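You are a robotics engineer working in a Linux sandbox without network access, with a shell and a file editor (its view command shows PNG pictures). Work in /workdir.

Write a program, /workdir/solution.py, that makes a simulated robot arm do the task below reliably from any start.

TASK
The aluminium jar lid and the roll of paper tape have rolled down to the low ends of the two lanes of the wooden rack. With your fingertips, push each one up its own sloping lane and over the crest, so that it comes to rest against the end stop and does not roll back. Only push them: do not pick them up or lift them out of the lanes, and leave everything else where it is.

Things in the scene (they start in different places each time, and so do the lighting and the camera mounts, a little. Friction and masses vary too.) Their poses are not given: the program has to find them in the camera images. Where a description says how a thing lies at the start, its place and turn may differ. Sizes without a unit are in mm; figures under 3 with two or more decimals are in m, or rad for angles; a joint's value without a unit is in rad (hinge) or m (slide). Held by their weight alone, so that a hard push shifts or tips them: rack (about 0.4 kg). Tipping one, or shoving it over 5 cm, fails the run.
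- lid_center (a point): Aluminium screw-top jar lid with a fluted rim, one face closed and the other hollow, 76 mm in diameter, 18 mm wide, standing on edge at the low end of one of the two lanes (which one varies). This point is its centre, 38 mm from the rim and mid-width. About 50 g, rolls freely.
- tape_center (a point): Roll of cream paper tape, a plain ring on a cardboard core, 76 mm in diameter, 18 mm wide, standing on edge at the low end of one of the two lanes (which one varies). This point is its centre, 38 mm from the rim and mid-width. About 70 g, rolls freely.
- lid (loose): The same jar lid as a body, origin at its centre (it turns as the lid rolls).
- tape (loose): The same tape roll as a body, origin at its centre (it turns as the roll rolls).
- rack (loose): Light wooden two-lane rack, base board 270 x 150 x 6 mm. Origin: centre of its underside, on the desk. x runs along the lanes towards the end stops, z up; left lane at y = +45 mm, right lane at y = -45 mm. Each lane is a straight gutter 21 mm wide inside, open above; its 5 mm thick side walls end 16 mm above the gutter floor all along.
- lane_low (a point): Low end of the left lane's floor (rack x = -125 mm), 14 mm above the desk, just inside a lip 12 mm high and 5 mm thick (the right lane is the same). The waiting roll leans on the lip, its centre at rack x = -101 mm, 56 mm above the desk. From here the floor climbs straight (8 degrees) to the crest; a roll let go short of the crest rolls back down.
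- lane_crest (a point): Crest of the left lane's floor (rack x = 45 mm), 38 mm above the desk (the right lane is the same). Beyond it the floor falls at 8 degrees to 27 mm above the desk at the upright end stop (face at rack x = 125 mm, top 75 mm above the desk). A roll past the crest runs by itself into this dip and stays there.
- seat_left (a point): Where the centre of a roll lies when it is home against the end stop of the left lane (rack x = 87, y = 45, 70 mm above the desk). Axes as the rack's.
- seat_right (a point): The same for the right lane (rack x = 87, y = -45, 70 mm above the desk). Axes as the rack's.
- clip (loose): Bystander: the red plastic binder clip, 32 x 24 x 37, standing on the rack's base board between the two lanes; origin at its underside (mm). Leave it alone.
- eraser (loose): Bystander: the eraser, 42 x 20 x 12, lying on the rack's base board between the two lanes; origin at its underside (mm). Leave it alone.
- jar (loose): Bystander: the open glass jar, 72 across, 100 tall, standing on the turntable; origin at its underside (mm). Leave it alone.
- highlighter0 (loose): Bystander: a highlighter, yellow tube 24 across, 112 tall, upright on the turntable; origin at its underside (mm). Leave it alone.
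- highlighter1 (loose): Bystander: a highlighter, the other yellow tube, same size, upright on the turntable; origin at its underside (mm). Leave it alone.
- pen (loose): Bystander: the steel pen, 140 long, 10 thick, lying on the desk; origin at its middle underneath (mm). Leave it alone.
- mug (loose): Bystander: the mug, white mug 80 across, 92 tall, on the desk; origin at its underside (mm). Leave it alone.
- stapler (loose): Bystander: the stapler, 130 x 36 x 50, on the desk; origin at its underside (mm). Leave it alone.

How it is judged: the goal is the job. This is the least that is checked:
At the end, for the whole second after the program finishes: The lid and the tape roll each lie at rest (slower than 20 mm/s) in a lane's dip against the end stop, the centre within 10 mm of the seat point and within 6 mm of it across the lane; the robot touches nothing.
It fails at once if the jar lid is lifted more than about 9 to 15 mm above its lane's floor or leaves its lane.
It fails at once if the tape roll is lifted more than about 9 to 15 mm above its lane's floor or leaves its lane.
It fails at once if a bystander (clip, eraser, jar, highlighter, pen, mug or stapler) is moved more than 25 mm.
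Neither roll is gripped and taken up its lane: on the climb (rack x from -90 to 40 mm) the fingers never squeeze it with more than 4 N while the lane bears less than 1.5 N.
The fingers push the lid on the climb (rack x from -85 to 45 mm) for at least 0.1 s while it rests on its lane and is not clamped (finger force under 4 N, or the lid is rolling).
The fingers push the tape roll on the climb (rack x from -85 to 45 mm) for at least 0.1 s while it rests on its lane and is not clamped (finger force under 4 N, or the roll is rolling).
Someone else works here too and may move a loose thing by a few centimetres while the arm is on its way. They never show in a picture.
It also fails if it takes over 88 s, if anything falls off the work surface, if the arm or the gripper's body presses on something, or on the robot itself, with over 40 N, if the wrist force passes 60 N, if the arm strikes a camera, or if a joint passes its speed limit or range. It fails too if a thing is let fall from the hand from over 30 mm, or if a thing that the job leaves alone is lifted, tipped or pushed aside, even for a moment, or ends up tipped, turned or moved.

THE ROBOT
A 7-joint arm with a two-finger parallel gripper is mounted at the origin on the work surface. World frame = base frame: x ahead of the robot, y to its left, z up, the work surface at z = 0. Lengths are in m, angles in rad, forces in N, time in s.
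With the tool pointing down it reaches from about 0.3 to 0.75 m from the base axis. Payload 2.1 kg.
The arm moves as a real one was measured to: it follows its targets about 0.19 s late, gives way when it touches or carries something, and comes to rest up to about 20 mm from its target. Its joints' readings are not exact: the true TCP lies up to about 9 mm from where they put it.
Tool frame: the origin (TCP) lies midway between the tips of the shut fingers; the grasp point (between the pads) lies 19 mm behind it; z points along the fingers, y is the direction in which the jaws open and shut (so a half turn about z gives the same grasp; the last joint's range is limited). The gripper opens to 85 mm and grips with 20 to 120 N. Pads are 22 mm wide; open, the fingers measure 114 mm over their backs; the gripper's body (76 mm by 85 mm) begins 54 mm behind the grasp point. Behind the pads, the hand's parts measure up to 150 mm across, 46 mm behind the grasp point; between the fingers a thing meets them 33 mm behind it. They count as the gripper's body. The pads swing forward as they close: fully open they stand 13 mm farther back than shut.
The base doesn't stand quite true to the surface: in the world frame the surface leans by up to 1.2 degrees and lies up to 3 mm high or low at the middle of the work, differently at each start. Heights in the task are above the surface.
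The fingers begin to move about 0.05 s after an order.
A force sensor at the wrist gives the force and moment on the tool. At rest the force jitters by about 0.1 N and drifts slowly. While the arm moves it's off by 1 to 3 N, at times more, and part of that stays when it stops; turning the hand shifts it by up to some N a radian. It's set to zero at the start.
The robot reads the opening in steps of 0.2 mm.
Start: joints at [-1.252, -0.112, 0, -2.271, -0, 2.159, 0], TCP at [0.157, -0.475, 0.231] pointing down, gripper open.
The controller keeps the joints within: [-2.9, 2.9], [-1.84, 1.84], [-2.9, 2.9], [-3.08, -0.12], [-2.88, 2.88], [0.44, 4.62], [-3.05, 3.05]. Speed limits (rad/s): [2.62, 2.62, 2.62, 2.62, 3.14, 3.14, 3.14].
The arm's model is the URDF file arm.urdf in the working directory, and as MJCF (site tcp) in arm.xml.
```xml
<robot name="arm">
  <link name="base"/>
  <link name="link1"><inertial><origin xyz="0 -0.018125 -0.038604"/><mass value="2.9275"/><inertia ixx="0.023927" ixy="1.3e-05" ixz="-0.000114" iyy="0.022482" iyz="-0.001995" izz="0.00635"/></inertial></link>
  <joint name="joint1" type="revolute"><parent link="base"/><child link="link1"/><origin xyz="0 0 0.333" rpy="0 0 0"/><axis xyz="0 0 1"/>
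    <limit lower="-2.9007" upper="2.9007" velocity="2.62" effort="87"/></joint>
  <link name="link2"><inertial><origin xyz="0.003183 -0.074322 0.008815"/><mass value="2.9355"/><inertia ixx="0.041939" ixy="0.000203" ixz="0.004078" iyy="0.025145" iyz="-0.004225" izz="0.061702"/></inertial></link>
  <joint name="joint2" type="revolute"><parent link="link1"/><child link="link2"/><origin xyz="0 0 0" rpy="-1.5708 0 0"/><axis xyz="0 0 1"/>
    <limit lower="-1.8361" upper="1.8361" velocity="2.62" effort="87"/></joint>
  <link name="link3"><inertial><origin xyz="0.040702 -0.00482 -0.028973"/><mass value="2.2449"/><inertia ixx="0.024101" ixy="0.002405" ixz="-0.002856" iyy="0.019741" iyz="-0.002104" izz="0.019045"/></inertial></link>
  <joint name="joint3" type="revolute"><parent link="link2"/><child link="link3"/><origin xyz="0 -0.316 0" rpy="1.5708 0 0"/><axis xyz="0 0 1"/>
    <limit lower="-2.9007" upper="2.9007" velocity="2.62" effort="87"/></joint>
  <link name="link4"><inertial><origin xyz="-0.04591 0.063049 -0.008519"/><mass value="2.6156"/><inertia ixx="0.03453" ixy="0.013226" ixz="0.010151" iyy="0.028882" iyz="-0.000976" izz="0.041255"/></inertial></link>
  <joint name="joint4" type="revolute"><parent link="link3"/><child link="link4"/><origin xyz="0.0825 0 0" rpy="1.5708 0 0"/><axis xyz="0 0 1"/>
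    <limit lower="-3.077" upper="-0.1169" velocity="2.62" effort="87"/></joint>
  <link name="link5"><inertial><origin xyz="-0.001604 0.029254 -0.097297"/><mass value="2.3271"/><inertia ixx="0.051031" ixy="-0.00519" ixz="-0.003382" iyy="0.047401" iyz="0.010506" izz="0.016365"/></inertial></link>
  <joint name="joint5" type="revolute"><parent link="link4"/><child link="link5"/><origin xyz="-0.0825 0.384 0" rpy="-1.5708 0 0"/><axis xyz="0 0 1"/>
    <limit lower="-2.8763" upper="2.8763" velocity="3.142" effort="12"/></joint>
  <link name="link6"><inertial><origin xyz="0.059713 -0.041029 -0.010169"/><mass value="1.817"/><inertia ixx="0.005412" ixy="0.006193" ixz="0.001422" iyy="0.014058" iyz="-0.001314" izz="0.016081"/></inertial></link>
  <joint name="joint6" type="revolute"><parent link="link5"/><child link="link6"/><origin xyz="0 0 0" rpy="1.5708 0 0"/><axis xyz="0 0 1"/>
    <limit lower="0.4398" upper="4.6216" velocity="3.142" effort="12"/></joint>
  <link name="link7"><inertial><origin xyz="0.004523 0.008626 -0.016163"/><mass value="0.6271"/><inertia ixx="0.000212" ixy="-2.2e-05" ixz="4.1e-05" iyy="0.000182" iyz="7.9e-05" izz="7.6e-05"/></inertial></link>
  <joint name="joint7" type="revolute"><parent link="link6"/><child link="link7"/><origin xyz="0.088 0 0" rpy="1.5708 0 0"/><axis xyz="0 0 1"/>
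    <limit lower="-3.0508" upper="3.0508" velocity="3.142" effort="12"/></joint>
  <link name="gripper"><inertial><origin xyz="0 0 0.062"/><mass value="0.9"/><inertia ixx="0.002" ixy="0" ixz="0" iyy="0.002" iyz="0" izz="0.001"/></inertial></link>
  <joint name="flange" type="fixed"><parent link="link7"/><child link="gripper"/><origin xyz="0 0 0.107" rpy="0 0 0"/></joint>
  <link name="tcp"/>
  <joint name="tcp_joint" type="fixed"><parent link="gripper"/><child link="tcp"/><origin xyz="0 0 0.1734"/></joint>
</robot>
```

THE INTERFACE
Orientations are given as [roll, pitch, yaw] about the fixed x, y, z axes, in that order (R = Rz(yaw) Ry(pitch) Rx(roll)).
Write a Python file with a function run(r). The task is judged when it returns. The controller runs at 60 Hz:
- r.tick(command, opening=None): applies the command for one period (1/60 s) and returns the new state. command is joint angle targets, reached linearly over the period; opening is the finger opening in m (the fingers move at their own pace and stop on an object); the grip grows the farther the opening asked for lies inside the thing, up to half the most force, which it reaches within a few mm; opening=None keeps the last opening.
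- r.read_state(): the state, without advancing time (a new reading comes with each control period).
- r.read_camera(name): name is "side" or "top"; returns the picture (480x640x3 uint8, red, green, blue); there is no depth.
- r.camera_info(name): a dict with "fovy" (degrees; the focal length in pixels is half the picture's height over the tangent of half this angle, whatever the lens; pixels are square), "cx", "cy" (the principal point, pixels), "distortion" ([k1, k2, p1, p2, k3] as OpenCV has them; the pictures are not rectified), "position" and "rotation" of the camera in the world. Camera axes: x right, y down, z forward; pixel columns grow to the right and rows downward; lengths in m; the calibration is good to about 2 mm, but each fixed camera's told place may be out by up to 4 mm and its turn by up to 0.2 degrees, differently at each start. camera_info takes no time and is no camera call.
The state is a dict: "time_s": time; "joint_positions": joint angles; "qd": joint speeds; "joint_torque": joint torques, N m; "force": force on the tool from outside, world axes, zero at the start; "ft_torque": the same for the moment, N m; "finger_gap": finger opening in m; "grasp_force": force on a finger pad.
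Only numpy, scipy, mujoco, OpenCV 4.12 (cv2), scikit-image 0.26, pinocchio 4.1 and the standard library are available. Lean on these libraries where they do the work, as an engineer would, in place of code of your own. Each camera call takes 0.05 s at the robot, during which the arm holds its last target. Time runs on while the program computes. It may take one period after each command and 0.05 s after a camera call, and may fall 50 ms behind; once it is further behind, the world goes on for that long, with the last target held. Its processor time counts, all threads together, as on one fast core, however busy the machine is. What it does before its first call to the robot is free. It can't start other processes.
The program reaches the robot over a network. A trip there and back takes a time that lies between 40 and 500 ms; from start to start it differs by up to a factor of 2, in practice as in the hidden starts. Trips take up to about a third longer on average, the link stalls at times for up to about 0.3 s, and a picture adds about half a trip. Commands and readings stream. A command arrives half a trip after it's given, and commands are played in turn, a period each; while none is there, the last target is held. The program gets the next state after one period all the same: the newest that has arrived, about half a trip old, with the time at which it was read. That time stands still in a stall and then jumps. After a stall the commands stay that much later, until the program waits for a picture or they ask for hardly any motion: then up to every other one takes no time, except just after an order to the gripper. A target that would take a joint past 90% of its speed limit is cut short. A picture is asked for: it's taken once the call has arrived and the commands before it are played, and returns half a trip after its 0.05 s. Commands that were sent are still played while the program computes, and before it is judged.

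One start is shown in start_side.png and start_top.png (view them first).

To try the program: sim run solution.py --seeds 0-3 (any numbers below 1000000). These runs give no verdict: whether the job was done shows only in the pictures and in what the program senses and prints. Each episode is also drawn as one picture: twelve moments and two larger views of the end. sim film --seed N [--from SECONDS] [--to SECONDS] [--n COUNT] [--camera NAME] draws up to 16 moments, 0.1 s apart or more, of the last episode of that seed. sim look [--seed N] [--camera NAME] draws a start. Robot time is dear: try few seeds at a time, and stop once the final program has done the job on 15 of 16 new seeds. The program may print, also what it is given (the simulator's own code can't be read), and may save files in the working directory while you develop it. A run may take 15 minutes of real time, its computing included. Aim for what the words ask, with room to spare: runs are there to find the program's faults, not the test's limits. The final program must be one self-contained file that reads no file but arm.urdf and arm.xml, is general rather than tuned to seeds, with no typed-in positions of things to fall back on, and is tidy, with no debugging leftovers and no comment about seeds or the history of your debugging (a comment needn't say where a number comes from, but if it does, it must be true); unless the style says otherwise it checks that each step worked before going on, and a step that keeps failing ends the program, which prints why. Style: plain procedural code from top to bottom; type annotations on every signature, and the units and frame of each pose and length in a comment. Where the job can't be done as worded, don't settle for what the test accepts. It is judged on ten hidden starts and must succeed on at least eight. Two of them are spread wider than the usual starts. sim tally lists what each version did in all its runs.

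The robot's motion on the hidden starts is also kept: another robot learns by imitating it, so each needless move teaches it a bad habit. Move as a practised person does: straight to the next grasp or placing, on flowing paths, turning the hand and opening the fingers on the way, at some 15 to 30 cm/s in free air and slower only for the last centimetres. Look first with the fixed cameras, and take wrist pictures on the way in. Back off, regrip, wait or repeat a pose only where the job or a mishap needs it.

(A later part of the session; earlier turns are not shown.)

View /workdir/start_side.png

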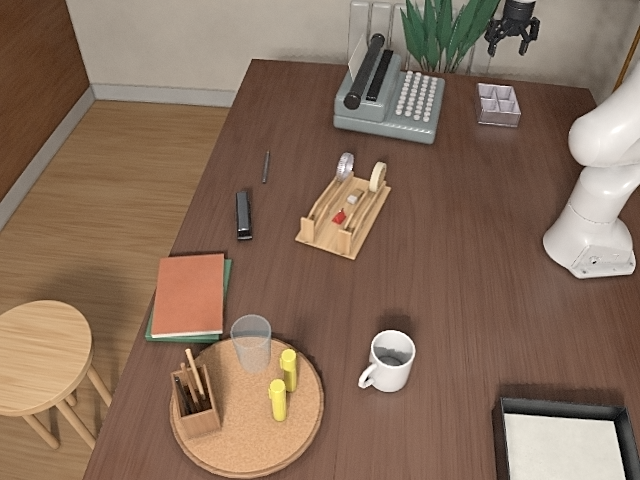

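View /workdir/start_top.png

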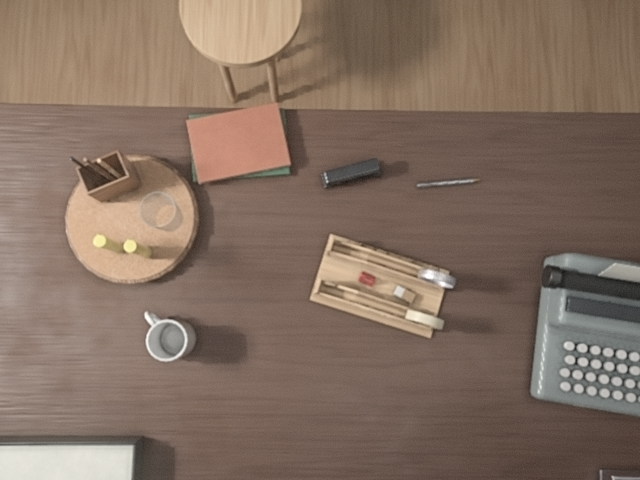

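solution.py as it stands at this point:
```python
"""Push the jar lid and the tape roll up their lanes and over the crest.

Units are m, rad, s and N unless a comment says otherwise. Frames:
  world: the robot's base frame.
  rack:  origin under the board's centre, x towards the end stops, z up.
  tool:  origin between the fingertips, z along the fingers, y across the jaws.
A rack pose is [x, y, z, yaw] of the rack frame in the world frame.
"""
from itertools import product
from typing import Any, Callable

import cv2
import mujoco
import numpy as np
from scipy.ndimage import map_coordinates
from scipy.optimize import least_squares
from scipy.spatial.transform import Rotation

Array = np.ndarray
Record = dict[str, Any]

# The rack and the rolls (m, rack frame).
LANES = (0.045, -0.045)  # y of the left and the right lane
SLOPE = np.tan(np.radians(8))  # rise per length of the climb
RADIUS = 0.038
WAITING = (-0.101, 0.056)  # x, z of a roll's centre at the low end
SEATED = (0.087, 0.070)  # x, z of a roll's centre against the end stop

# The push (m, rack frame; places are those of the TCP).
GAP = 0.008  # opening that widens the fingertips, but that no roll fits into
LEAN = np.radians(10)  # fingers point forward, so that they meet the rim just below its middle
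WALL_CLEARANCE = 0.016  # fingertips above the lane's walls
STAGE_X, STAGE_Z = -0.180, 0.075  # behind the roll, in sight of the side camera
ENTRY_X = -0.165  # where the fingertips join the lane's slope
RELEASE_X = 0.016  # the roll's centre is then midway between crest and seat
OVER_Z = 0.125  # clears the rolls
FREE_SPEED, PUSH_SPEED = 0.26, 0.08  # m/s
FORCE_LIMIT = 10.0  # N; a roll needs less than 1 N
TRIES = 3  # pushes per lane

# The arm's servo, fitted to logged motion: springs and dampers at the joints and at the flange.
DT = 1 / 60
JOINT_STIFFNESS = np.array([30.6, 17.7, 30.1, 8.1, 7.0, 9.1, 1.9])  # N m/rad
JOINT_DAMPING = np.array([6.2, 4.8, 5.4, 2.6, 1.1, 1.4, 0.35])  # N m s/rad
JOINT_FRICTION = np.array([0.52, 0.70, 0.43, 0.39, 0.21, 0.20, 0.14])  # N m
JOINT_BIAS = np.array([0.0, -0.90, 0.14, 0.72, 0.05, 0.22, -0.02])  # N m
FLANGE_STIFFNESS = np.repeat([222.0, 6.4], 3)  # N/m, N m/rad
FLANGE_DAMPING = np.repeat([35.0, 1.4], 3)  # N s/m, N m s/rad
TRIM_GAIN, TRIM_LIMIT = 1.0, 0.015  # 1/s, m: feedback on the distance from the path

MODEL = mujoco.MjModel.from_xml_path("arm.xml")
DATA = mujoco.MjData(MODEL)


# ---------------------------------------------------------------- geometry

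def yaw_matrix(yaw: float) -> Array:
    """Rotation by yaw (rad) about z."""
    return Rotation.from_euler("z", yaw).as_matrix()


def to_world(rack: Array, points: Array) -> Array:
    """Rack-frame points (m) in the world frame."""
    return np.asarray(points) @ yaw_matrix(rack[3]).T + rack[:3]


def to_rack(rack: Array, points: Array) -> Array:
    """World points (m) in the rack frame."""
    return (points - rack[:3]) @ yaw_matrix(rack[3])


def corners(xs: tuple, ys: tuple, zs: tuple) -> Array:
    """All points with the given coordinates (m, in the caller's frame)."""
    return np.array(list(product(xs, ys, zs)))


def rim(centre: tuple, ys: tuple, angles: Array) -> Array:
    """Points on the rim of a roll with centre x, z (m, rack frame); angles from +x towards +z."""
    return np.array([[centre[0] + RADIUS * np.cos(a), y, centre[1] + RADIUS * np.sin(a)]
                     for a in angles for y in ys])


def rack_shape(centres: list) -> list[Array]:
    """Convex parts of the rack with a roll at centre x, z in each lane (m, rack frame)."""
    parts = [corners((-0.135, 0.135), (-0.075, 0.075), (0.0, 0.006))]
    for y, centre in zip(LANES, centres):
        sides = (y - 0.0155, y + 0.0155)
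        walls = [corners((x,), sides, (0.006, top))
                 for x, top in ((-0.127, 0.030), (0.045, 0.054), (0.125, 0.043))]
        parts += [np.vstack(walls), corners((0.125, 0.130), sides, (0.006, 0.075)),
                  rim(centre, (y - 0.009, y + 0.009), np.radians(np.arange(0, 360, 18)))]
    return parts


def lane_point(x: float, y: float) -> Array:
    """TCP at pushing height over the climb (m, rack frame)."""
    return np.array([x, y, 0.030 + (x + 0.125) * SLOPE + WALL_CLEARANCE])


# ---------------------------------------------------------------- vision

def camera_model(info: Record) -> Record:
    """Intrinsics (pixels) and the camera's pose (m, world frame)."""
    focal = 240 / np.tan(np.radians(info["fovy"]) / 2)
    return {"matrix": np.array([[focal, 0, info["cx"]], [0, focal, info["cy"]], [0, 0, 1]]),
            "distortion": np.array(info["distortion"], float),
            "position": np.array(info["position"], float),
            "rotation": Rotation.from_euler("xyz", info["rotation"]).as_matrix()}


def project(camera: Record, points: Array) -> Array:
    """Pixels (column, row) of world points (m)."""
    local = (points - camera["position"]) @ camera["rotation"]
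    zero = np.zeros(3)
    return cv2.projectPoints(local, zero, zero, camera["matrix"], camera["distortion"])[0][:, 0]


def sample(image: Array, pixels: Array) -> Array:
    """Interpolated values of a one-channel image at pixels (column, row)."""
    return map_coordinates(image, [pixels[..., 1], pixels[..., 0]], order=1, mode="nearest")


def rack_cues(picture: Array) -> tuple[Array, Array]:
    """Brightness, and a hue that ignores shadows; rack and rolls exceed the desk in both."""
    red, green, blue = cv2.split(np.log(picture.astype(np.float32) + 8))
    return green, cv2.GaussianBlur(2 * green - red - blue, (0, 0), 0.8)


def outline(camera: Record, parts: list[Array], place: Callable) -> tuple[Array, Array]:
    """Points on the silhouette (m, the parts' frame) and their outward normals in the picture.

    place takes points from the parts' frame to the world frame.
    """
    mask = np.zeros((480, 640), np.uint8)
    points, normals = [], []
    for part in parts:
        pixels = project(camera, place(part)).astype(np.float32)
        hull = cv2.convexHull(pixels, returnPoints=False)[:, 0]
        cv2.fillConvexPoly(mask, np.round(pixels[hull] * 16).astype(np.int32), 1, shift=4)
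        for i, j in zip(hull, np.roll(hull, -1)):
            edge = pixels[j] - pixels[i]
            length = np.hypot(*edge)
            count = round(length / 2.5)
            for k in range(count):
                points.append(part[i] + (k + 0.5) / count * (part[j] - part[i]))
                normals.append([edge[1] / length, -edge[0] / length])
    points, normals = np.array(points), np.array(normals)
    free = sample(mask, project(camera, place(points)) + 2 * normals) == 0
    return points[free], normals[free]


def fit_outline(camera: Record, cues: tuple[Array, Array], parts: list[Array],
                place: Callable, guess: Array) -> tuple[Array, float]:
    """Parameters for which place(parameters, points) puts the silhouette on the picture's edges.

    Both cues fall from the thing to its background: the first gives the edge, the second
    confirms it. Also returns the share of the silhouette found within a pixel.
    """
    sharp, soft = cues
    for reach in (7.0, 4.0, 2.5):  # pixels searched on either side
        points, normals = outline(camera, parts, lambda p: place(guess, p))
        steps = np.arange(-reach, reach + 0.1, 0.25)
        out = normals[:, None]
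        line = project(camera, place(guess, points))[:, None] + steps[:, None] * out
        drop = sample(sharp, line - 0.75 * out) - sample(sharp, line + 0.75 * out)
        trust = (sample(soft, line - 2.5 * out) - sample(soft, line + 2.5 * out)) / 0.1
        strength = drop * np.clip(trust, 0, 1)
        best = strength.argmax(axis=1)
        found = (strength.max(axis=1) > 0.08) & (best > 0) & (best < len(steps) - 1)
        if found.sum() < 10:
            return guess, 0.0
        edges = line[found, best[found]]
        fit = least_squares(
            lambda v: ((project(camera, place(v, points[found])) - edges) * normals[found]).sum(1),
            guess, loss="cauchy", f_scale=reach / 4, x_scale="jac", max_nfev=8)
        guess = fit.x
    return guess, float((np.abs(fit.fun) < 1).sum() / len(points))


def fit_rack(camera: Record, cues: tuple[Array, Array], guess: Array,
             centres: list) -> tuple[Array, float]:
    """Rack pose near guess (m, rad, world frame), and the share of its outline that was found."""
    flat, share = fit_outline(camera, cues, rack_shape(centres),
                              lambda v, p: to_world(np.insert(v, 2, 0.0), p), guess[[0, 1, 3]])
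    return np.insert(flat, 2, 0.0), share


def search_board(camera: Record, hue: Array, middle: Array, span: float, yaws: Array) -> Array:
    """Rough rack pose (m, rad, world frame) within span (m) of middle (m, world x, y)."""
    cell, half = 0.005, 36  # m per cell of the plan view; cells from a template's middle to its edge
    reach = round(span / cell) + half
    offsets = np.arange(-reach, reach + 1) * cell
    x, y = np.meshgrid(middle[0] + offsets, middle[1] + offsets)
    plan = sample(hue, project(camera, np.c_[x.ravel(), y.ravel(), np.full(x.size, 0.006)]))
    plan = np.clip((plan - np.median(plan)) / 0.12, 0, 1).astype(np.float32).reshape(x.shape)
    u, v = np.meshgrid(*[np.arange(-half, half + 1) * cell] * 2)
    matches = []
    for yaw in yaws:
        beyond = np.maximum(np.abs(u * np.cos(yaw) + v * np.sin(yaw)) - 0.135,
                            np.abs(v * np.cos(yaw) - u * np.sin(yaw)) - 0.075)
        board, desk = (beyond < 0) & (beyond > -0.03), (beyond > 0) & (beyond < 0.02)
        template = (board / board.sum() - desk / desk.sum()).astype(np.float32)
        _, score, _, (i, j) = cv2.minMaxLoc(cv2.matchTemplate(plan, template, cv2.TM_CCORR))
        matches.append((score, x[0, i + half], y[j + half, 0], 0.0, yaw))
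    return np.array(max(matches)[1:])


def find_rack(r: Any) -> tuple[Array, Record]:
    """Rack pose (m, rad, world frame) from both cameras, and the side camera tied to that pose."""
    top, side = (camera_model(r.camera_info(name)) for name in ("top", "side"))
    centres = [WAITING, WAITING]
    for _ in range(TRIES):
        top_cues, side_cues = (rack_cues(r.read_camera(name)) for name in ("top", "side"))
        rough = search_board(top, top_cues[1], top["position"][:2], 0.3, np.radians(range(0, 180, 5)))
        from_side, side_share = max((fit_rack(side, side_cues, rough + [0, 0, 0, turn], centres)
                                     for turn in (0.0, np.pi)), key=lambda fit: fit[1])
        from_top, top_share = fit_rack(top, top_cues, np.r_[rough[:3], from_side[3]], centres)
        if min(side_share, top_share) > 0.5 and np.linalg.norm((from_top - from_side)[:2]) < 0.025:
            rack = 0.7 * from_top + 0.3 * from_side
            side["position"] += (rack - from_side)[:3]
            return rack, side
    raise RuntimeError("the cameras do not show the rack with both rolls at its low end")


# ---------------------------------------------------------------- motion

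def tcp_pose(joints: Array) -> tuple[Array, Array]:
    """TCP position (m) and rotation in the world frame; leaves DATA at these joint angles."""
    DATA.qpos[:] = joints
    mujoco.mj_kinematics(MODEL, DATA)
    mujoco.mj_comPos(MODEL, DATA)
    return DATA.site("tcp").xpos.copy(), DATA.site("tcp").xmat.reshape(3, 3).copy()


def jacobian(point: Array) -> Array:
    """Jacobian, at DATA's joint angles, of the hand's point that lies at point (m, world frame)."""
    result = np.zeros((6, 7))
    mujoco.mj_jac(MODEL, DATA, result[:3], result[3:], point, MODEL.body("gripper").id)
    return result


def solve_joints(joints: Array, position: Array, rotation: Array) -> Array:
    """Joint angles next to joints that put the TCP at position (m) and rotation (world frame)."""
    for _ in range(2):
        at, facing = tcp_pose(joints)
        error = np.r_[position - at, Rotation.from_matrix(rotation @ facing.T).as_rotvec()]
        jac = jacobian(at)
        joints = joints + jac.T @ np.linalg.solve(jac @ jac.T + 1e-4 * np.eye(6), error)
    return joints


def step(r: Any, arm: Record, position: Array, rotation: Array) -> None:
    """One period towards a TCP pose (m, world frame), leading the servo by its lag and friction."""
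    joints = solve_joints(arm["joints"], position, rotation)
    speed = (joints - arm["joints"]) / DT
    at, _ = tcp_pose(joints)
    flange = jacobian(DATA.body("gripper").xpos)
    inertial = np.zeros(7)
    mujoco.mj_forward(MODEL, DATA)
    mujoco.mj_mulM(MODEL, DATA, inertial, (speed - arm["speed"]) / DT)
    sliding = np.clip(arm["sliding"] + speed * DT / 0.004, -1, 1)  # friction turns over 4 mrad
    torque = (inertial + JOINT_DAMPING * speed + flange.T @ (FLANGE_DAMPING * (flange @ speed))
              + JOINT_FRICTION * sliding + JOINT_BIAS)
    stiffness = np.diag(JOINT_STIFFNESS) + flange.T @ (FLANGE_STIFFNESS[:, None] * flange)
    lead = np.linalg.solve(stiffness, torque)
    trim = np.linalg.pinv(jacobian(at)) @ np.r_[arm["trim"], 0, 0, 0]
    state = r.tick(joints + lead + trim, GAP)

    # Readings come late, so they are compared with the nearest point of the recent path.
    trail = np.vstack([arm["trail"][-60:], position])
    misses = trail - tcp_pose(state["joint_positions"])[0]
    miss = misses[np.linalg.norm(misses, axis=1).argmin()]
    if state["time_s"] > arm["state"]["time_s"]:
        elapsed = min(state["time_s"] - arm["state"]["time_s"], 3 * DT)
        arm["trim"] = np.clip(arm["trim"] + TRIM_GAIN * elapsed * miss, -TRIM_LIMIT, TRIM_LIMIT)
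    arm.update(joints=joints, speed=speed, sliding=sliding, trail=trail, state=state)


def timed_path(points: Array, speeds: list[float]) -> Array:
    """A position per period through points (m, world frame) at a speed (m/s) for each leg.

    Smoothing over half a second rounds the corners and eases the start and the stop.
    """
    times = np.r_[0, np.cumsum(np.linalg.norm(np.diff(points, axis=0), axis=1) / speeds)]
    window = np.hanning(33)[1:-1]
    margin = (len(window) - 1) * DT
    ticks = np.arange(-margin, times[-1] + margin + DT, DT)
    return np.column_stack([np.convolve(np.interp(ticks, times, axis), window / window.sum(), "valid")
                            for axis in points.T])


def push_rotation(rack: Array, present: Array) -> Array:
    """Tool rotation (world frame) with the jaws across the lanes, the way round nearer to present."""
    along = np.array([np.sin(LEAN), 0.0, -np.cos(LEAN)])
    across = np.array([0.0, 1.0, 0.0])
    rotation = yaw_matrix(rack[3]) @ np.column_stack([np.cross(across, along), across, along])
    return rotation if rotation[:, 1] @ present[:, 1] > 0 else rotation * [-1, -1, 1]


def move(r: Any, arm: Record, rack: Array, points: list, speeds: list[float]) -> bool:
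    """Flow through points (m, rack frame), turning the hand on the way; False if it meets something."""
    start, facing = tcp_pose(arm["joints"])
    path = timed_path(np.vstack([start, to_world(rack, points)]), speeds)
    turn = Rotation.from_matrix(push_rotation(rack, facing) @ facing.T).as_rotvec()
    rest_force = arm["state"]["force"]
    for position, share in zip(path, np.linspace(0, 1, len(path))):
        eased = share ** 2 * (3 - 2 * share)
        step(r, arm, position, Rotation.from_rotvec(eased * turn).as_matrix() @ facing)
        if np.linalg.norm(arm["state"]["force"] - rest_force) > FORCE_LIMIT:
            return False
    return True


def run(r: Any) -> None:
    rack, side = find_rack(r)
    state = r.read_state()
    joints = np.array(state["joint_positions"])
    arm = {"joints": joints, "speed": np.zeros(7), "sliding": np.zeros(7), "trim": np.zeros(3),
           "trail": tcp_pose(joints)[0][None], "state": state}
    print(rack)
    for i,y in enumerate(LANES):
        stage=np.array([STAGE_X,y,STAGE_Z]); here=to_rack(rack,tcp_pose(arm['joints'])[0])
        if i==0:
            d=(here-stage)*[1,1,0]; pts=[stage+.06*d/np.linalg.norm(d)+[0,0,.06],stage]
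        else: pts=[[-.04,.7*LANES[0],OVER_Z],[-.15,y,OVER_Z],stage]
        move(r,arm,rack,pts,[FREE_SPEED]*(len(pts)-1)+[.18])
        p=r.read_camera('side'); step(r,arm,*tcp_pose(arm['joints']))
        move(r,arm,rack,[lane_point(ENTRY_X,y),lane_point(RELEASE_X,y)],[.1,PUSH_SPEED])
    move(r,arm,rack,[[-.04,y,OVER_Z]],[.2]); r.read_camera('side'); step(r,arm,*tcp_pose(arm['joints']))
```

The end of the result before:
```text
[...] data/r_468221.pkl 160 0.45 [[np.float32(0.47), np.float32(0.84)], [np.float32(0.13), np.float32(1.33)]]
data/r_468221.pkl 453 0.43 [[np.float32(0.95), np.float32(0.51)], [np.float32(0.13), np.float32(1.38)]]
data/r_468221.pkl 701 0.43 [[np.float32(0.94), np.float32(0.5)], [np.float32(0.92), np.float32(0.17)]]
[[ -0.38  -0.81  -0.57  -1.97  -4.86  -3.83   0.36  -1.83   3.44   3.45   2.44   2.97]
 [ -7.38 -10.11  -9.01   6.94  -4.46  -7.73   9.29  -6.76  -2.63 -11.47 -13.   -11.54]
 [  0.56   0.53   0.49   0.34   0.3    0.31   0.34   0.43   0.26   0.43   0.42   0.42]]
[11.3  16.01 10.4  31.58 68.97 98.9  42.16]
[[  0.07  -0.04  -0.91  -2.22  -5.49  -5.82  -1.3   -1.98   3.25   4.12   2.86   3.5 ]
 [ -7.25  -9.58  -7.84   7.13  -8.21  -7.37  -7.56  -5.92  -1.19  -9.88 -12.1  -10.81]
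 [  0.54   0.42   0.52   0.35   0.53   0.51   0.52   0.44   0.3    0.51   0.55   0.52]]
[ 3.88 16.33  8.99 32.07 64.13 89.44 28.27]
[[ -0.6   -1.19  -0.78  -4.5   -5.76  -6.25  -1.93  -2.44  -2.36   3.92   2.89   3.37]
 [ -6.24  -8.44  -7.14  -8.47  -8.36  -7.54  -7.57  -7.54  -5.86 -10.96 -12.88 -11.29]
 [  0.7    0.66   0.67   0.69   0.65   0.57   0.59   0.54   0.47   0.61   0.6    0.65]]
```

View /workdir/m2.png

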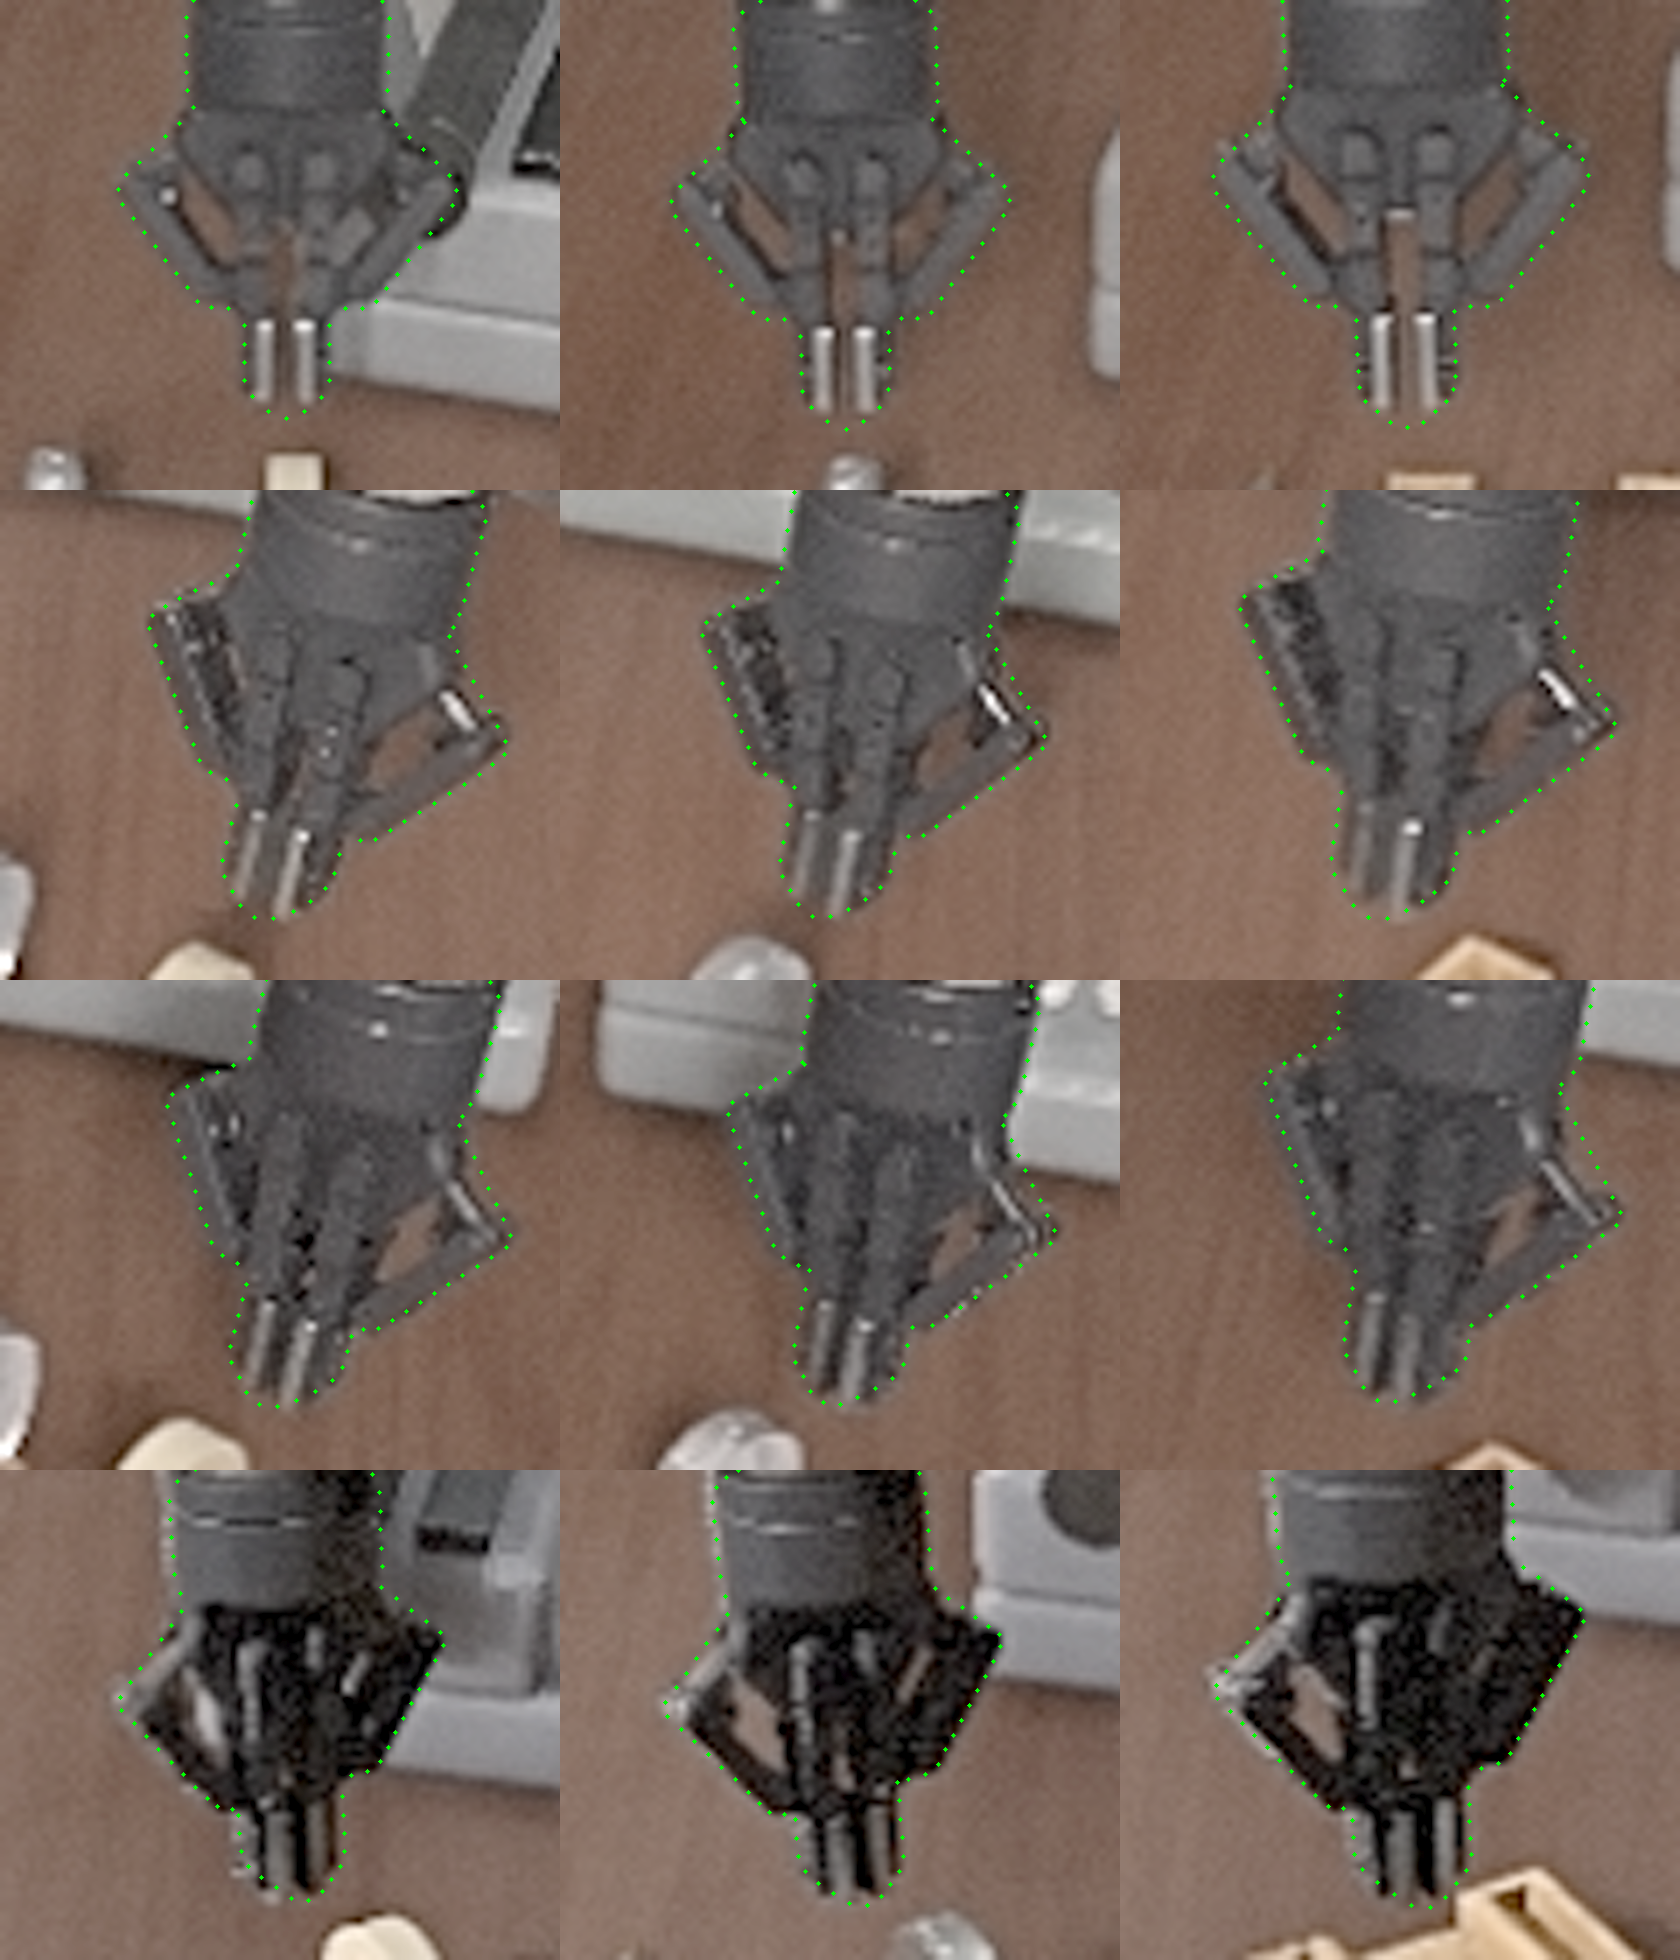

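```bash
cd /workdir; python - <<'E'
s=open('solution.py').read()
def rep(a,b):
    global s
    assert s.count(a)==1,a
    s=s.replace(a,b)
rep('''ENTRY_X = -0.165  # where the fingertips join the lane's slope
''','''ENTRY_X, ENTRY_Z = -0.162, 0.048  # down behind the roll, just short of touching it
CLIMB_X = -0.110  # from here the fingertips follow the lane's slope
''')
rep('''FREE_SPEED, PUSH_SPEED = 0.26, 0.08  # m/s
FORCE_LIMIT = 10.0  # N; a roll needs less than 1 N
TRIES = 3  # pushes per lane
''','''FREE_SPEED, NEAR_SPEED, PUSH_SPEED = 0.26, 0.16, 0.08  # m/s
FORCE_LIMIT = 12.0  # N at the wrist: far more than a roll needs
TRIES = 3  # looks or pushes before a step is given up
''')
rep('''RADIUS = 0.038
''','''CREST_X = 0.045
RADIUS = 0.038
''')
rep('''(0.045, 0.054)''','''(CREST_X, 0.054)''')
rep('''(-0.127, 0.030)''','''(-0.130, 0.029)''')
rep('''def lane_point(''','''def hand_shape() -> list[Array]:
    """Convex parts of the hand at the opening GAP: fingers, linkage, body (m, tool frame)."""
    fingers = ((0.011, 0.012, 0.0), (0.011, 0.0165, -0.008), (0.011, 0.0165, -0.045))
    linkage = ((0.009, 0.032, -0.040), (0.009, 0.064, -0.084), (0.009, 0.028, -0.120))
    body = [[0.0375 * np.cos(a), 0.0375 * np.sin(a), z]
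            for a in np.radians(np.arange(0, 360, 30)) for z in (-0.120, -0.155)]
    return [np.vstack([corners((-x, x), (-y, y), (z,)) for x, y, z in sections])
            for sections in (fingers, linkage)] + [np.array(body)]


def lane_point(''')
a=s.index('def fit_outline'); b=s.index('def search_board')
s=s[:a]+'''def best_shift(cue: Array, pixels: Array, normals: Array, span: int) -> Array:
    """Shift (pixels, within span) at which cue falls most across an outline."""
    steps = np.arange(-span, span + 1, 2)
    shifts = np.array(list(product(steps, steps)))
    shifted = pixels + shifts[:, None]
    drop = sample(cue, shifted - 2 * normals) - sample(cue, shifted + 2 * normals)
    return shifts[np.clip(drop, -0.15, 0.15).sum(axis=1).argmax()]


def fit_outline(camera: Record, cues: tuple[Array, Array], parts: list[Array],
                place: Callable, guess: Array, span: int) -> tuple[Array, float]:
    """Parameters for which place(parameters, points) puts the silhouette on the picture's edges.

    Both cues fall from the thing to its background: the first gives the edge, the second
    confirms it. The guess may be out by span pixels. Also returns the share of the
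    silhouette that was found within a pixel.
    """
    sharp, soft = cues
    for slack, reach in ((span, 5.0), (0, 4.0), (0, 2.5)):  # pixels: whole outline, each point
        points, normals = outline(camera, parts, lambda p: place(guess, p))
        pixels = project(camera, place(guess, points))
        pixels += best_shift(soft, pixels, normals, slack)
        steps = np.arange(-reach, reach + 0.1, 0.25)
        out = normals[:, None]
        line = pixels[:, None] + steps[:, None] * out
        drop = sample(sharp, line - 0.75 * out) - sample(sharp, line + 0.75 * out)
        trust = (sample(soft, line - 2.5 * out) - sample(soft, line + 2.5 * out)) / 0.1
        strength = drop * np.clip(trust, 0, 1)
        best = strength.argmax(axis=1)
        found = (strength.max(axis=1) > 0.08) & (best > 0) & (best < len(steps) - 1)
        if found.sum() < 10:
            return guess, 0.0
        edges = line[found, best[found]]
        fit = least_squares(
            lambda v: ((project(camera, place(v, points[found])) - edges) * normals[found]).sum(1),
            guess, loss="soft_l1" if slack else "cauchy", f_scale=reach / 4, x_scale="jac",
            max_nfev=20)
        guess = fit.x
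    return guess, float((np.abs(fit.fun) < 1).sum() / len(points))


def fit_rack(camera: Record, cues: tuple[Array, Array], guess: Array, centres: list,
             span: int) -> tuple[Array, float]:
    """Rack pose within span pixels of guess (m, rad, world frame), and the share of it found."""
    flat, share = fit_outline(camera, cues, rack_shape(centres),
                              lambda v, p: to_world(np.insert(v, 2, 0.0), p), guess[[0, 1, 3]], span)
    return np.insert(flat, 2, 0.0), share


'''+s[b:]
rep("rough + [0, 0, 0, turn], centres)","rough + [0, 0, 0, turn], centres, 8)")
rep("from_side[3]], centres)","from_side[3]], centres, 4)")
rep('''# ---------------------------------------------------------------- motion
''','''def roll_x(camera: Record, picture: Array, rack: Array, y: float) -> float | None:
    """x of the centre of the roll in the lane at y (m, rack frame), or None if none is seen.

    Both rolls are far less red than the wood and the desk.
    """
    red, green, _ = cv2.split(np.log(picture.astype(np.float32) + 8))
    redness = red - green
    wall = corners(np.linspace(-0.05, 0.04, 9), (y - 0.013, y + 0.013), (0.035,))
    wood = np.median(sample(redness, project(camera, to_world(rack, wall))))
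    tread = rim((0.0, 0.0), (y - 0.004, y + 0.004), np.radians(np.arange(25, 126, 10)))
    xs = np.linspace(WAITING[0], SEATED[0], 48)
    zs = np.interp(xs, (WAITING[0], CREST_X, SEATED[0]), (WAITING[1], 0.076, SEATED[1]))
    shares = [np.mean(sample(redness, project(camera, to_world(rack, tread + [x, 0, z]))) / wood)
              for x, z in zip(xs, zs)]
    return float(xs[np.argmin(shares)]) if min(shares) < 0.65 else None


def look(r: Any, camera: Record, rack: Array, centres: list) -> tuple[Array, Array, list[bool]]:
    """A side picture, the rack's pose in it (m, rad, world frame), and which rolls are seated.

    The rack is sought around its last pose, since someone may have moved it. centres are
    where the rolls are expected (x, z in m, rack frame).
    """
    for _ in range(TRIES):
        picture = r.read_camera("side")
        cues = rack_cues(picture)
        fits = [fit_rack(camera, cues, rack, centres, 4)]
        if fits[0][1] < 0.7:
            fits += [fit_rack(camera, cues, rack + [0, 0, 0, turn], centres, 32)
                     for turn in (-0.2, 0.0, 0.2)]
        pose, share = max(fits, key=lambda fit: fit[1])
        xs = [roll_x(camera, picture, pose, y) for y in LANES]
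        if share > 0.5 and None not in xs:
            return picture, pose, [x > SEATED[0] - 0.015 for x in xs]
    raise RuntimeError("the side camera no longer shows the rack with a roll in each lane")


def hand_error(camera: Record, picture: Array, joints: Array) -> Array | None:
    """How far the hand is seen from where the joints put it (m, world frame), or None if unseen.

    Only the part across the line of sight shows in one picture.
    """
    position, rotation = tcp_pose(joints)
    across = null_space((position - camera["position"])[None])
    red, _, blue = cv2.split(picture.astype(np.float32))
    dark = -np.log(np.maximum(2 * red - blue, 0) + 20)  # the hand is dark and grey
    shift, share = fit_outline(camera, (dark, dark), hand_shape(),
                               lambda v, p: p @ rotation.T + position + across @ v, np.zeros(2), 6)
    return across @ shift if share > 0.35 and np.linalg.norm(shift) < 0.02 else None


# ---------------------------------------------------------------- motion
''')
rep("from scipy.ndimage","from scipy.linalg import null_space\nfrom scipy.ndimage")
rep('''FORCE_LIMIT:
''','''FORCE_LIMIT:
            arm["speed"] = np.zeros(7)
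''')
s=s[:s.index('def run(')]+'''# ---------------------------------------------------------------- the job

def hand_in_rack(arm: Record, rack: Array) -> Array:
    """Where the TCP has been sent (m, rack frame)."""
    return to_rack(rack, tcp_pose(arm["joints"])[0])


def travel(r: Any, arm: Record, rack: Array, points: list) -> None:
    """Move through free air along points (m, rack frame), more slowly on the last leg."""
    if not move(r, arm, rack, points, [FREE_SPEED] * (len(points) - 1) + [NEAR_SPEED]):
        hand = to_rack(rack, tcp_pose(arm["state"]["joint_positions"])[0])
        move(r, arm, rack, [hand + [0, 0, 0.05]], [NEAR_SPEED])
        raise RuntimeError("the hand met something on its way")


def go_behind(r: Any, arm: Record, rack: Array, y: float) -> None:
    """Arc over the rolls and down to behind the lane at y (m, rack frame)."""
    hand = hand_in_rack(arm, rack)
    stage = np.array([STAGE_X, y, STAGE_Z])
    back = (hand - stage) * [1, 1, 0]
    if np.linalg.norm(back) < 0.02:
        points = [stage]
    elif hand[2] > OVER_Z + 0.02:
        points = [stage + 0.06 * back / np.linalg.norm(back) + [0, 0, 0.06], stage]
    else:
        rise = [max(hand[0] - 0.055, STAGE_X), 0.85 * hand[1] + 0.15 * y, OVER_Z]
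        points = [rise, [STAGE_X + 0.03, y, OVER_Z], stage]
    travel(r, arm, rack, points)


def push(r: Any, arm: Record, rack: Array, y: float) -> bool:
    """Push the roll in the lane at y (m, rack frame) over the crest; False if the hand is blocked."""
    hand = hand_in_rack(arm, rack)
    stage, entry = [STAGE_X, y, STAGE_Z], [ENTRY_X, y, ENTRY_Z]
    points = [entry, lane_point(CLIMB_X, y), lane_point(RELEASE_X, y)]
    if np.linalg.norm(hand - stage) > 0.018:  # the rack was moved: line up behind the roll first
        points = [[min(hand[0], STAGE_X), hand[1], STAGE_Z], stage] + points
    if move(r, arm, rack, points, [NEAR_SPEED] * (len(points) - 3) + [PUSH_SPEED] * 3):
        return True
    # Let the roll down on the fingertips, so that it does not run at the lip.
    hand = to_rack(rack, tcp_pose(arm["state"]["joint_positions"])[0])
    lift = np.array([0, 0, 0.008])
    move(r, arm, rack, [hand + lift, entry + lift, stage], [PUSH_SPEED] * 3)
    return False


def seat_rolls(r: Any) -> None:
    """Do the job; raises RuntimeError if a step keeps failing."""
    rack, side = find_rack(r)  # pose: m, rad, world frame
    state = r.read_state()
    joints = np.array(state["joint_positions"])
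    arm = {"joints": joints, "speed": np.zeros(7), "sliding": np.zeros(7), "trim": np.zeros(3),
           "trail": tcp_pose(joints)[0][None], "state": state}
    correction = np.zeros(4)  # takes the rack's pose as seen to its pose as the joints measure it
    centres = [WAITING, WAITING]
    pushes = [0, 0]
    todo = [0, 1] if hand_in_rack(arm, rack)[1] > 0 else [1, 0]

    while todo:
        lane = todo[0]
        if pushes[lane] == TRIES:
            raise RuntimeError(f"the {('left', 'right')[lane]} roll is not home after {TRIES} pushes")
        go_behind(r, arm, rack + correction, LANES[lane])
        picture, rack, seated = look(r, side, rack, centres)
        arm["state"] = r.read_state()
        error = hand_error(side, picture, arm["state"]["joint_positions"])
        if error is None:
            print("The hand is not clear in the picture; going by the joints' readings.")
        else:
            correction[:3] = -error

        pushes[lane] += 1
        if not seated[lane]:
            seated[lane] = push(r, arm, rack + correction, LANES[lane])
        centres = [SEATED if done else WAITING for done in seated]
        if all(seated):
            travel(r, arm, rack + correction, [[RELEASE_X - 0.055, LANES[lane], OVER_Z]])
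            _, rack, seated = look(r, side, rack, centres)
            centres = [SEATED if done else WAITING for done in seated]
        todo = [i for i in (lane, 1 - lane) if not seated[i]]


def run(r: Any) -> None:
    """Seat both rolls, and say how it went."""
    try:
        seat_rolls(r)
        print("Both rolls lie against their end stops.")
    except RuntimeError as failure:
        print(f"Stopped: {failure}.")
'''
open('solution.py','w').write(s)
E
cat > off.py <<'E'
import solution as S
from solution import *
import pickle,glob,sys,time
np.set_printoptions(precision=1,suppress=True,linewidth=200)
fo=S.fit_outline; sh=[]
def f2(*a):
    o=fo(*a); sh.append(round(o[1],2)); return o
S.fit_outline=f2
T=[];E=[]
for f in sys.argv[1:]:
    d=pickle.load(open(f,'rb'))
    class Rr:
        it=iter(d['pics'])
        def camera_info(s,n): return d['info'][n]
        def read_camera(s,n): return next(s.it)[1]
    sh.clear(); rack,cam=find_rack(Rr()); print(f,rack*[1e3,1e3,1e3,57.3],sh,'camshift',(cam['position']-d['info']['side']['position'])*1e3); r0=rack
    for m,(n,im,k,s) in enumerate(d['pics'][2:5]):
        class R1:
            def read_camera(s,n): return im
        sh.clear(); t=time.process_time()
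        _,rack,se=look(R1(),cam,rack,[SEATED if m>i else WAITING for i in(0,1)])
        e=hand_error(cam,im,s['joint_positions']); t=time.process_time()-t
        print('   d',(rack-r0)*[1e3,1e3,1e3,57.3],sh,[round(roll_x(cam,im,rack,y)*1e3) for y in LANES],'hand',None if e is None else e@yaw_matrix(rack[3])*1e3,'cpu %.3f'%t)
        if e is None: e=np.zeros(3)
        else: E.append(e)
        if m==0:
            p,R=tcp_pose(s['joint_positions']); c=project(cam,p[None])[0].astype(int)-[35,48]
            i=cv2.resize(im[c[1]:c[1]+62,c[0]:c[0]+70,::-1],None,fx=7,fy=7,interpolation=cv2.INTER_CUBIC); i=(255*(i/255)**.7).astype(np.uint8)
            pl=lambda x:x@R.T+p+e
            for u in project(cam,pl(outline(cam,hand_shape(),pl)[0])): cv2.circle(i,tuple(((u-c+.5)*7).astype(int).tolist()),2,(0,255,0),-1)
            T.append(i)
    L=d['log']; P=np.array([to_rack(l['rack'],tcp_pose(l['s']['joint_positions'])[0]) for l in L]); rf=np.array([to_rack(l['rack'],l['ref']) for l in L]); mv=np.array([l['mv'] for l in L])
    for m in (2,4):
        q=P[(mv==m)&(P[:,0]>-.15)]; dz=q[:,2]-[lane_point(x,0)[2] for x in q[:,0]]
        if len(q): print('   push dz %.1f..%.1f dy %.1f xmax %.1f'%(dz.min()*1e3,dz.max()*1e3,abs(abs(q[:,1])-.045).max()*1e3,q[:,0].max()*1e3))
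print('mean hand',np.mean(E,0)*1e3,np.std(E,0)*1e3)
T+=[T[0]*0]*(-len(T)%4)
cv2.imwrite('m2.png',np.vstack([np.hstack(T[i:i+4]) for i in range(0,len(T),4)]))
E
OMP_NUM_THREADS=1 python off.py data/r_*
```

View /workdir/m2.png

```text
data/r_446512.pkl [634.5 -97.    0.   95.3] [0.97, 0.73, 0.95] camshift [ 0.7 -0.7  0. ]
   d [-0.  -0.2  0.  -0.2] [0.97, 0.69] [-81, -85] hand [ 0.7 -0.5 -1.1] cpu 0.035
   d [ 0.   0.3  0.  -0.1] [0.94, 0.71] [87, -81] hand [ 2.4 -0.5 -3.5] cpu 0.038
   d [0.1 0.8 0.  0.1] [0.96, 0.7] [87, 87] hand [ 1.6 -0.7 -2.2] cpu 0.037
   push dz -4.4..2.5 dy 1.4 xmax 17.4
   push dz -4.1..1.5 dy 3.2 xmax 14.3
data/r_453273.pkl [533.9  84.1   0.   61.8] [0.87, 0.58, 0.86] camshift [-1.1 -2.3  0. ]
   d [-0.1  0.   0.  -0.1] [0.87, 0.71] [-93, -93] hand [ 4.  -2.8 -3. ] cpu 0.039
   d [ 0.   0.2  0.  -0.3] [0.8, 0.67] [87, -93] hand [ 4.8 -3.7 -3.1] cpu 0.038
   d [ 0.1  0.4  0.  -0. ] [0.78, 0.59] [87, 87] hand [ 4.6 -3.7 -2.3] cpu 0.038
   push dz -0.9..1.1 dy 2.5 xmax 14.7
   push dz -2.2..0.4 dy 4.0 xmax 11.9
data/r_463363.pkl [568.7  36.3   0.   56.4] [0.93, 0.61, 0.78] camshift [3.9 1.9 0. ]
   d [-0.   0.   0.  -0.1] [0.94, 0.59] [-97, -97] hand [ 2.8 -0.  -3. ] cpu 0.037
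   d [ 0.3  0.8  0.  -0.3] [0.95, 0.61] [87, -97] hand [ 2.6 -0.4 -2.5] cpu 0.038
   d [0.4 1.2 0.  0.3] [0.89, 0.6] [87, 87] hand [ 4.1 -1.  -3.2] cpu 0.040
   push dz -1.0..0.8 dy 2.6 xmax 15.3
   push dz -1.1..1.0 dy 3.2 xmax 16.3
data/r_468221.pkl [515.3 -41.9   0.  121.1] [0.92, 0.59, 0.96] camshift [-1.9  6.9  0. ]
   d [-0.1  0.   0.   0.1] [0.92, 0.59] [-93, -93] hand [ 5.1  0.9 -5.7] cpu 0.038
   d [-0.4  0.2  0.   0. ] [0.91, 0.68] [87, -97] hand [ 5.8  0.1 -6.9] cpu 0.038
   d [-0.4  0.3  0.   0. ] [0.88, 0.63] [87, 87] hand [ 4.8  0.3 -5.2] cpu 0.039
   push dz -2.8..3.9 dy 1.9 xmax 18.5
   push dz -5.5..1.2 dy 1.4 xmax 18.3
mean hand [ 1.1  2.6 -3.5] [3.  1.1 1.6]
```

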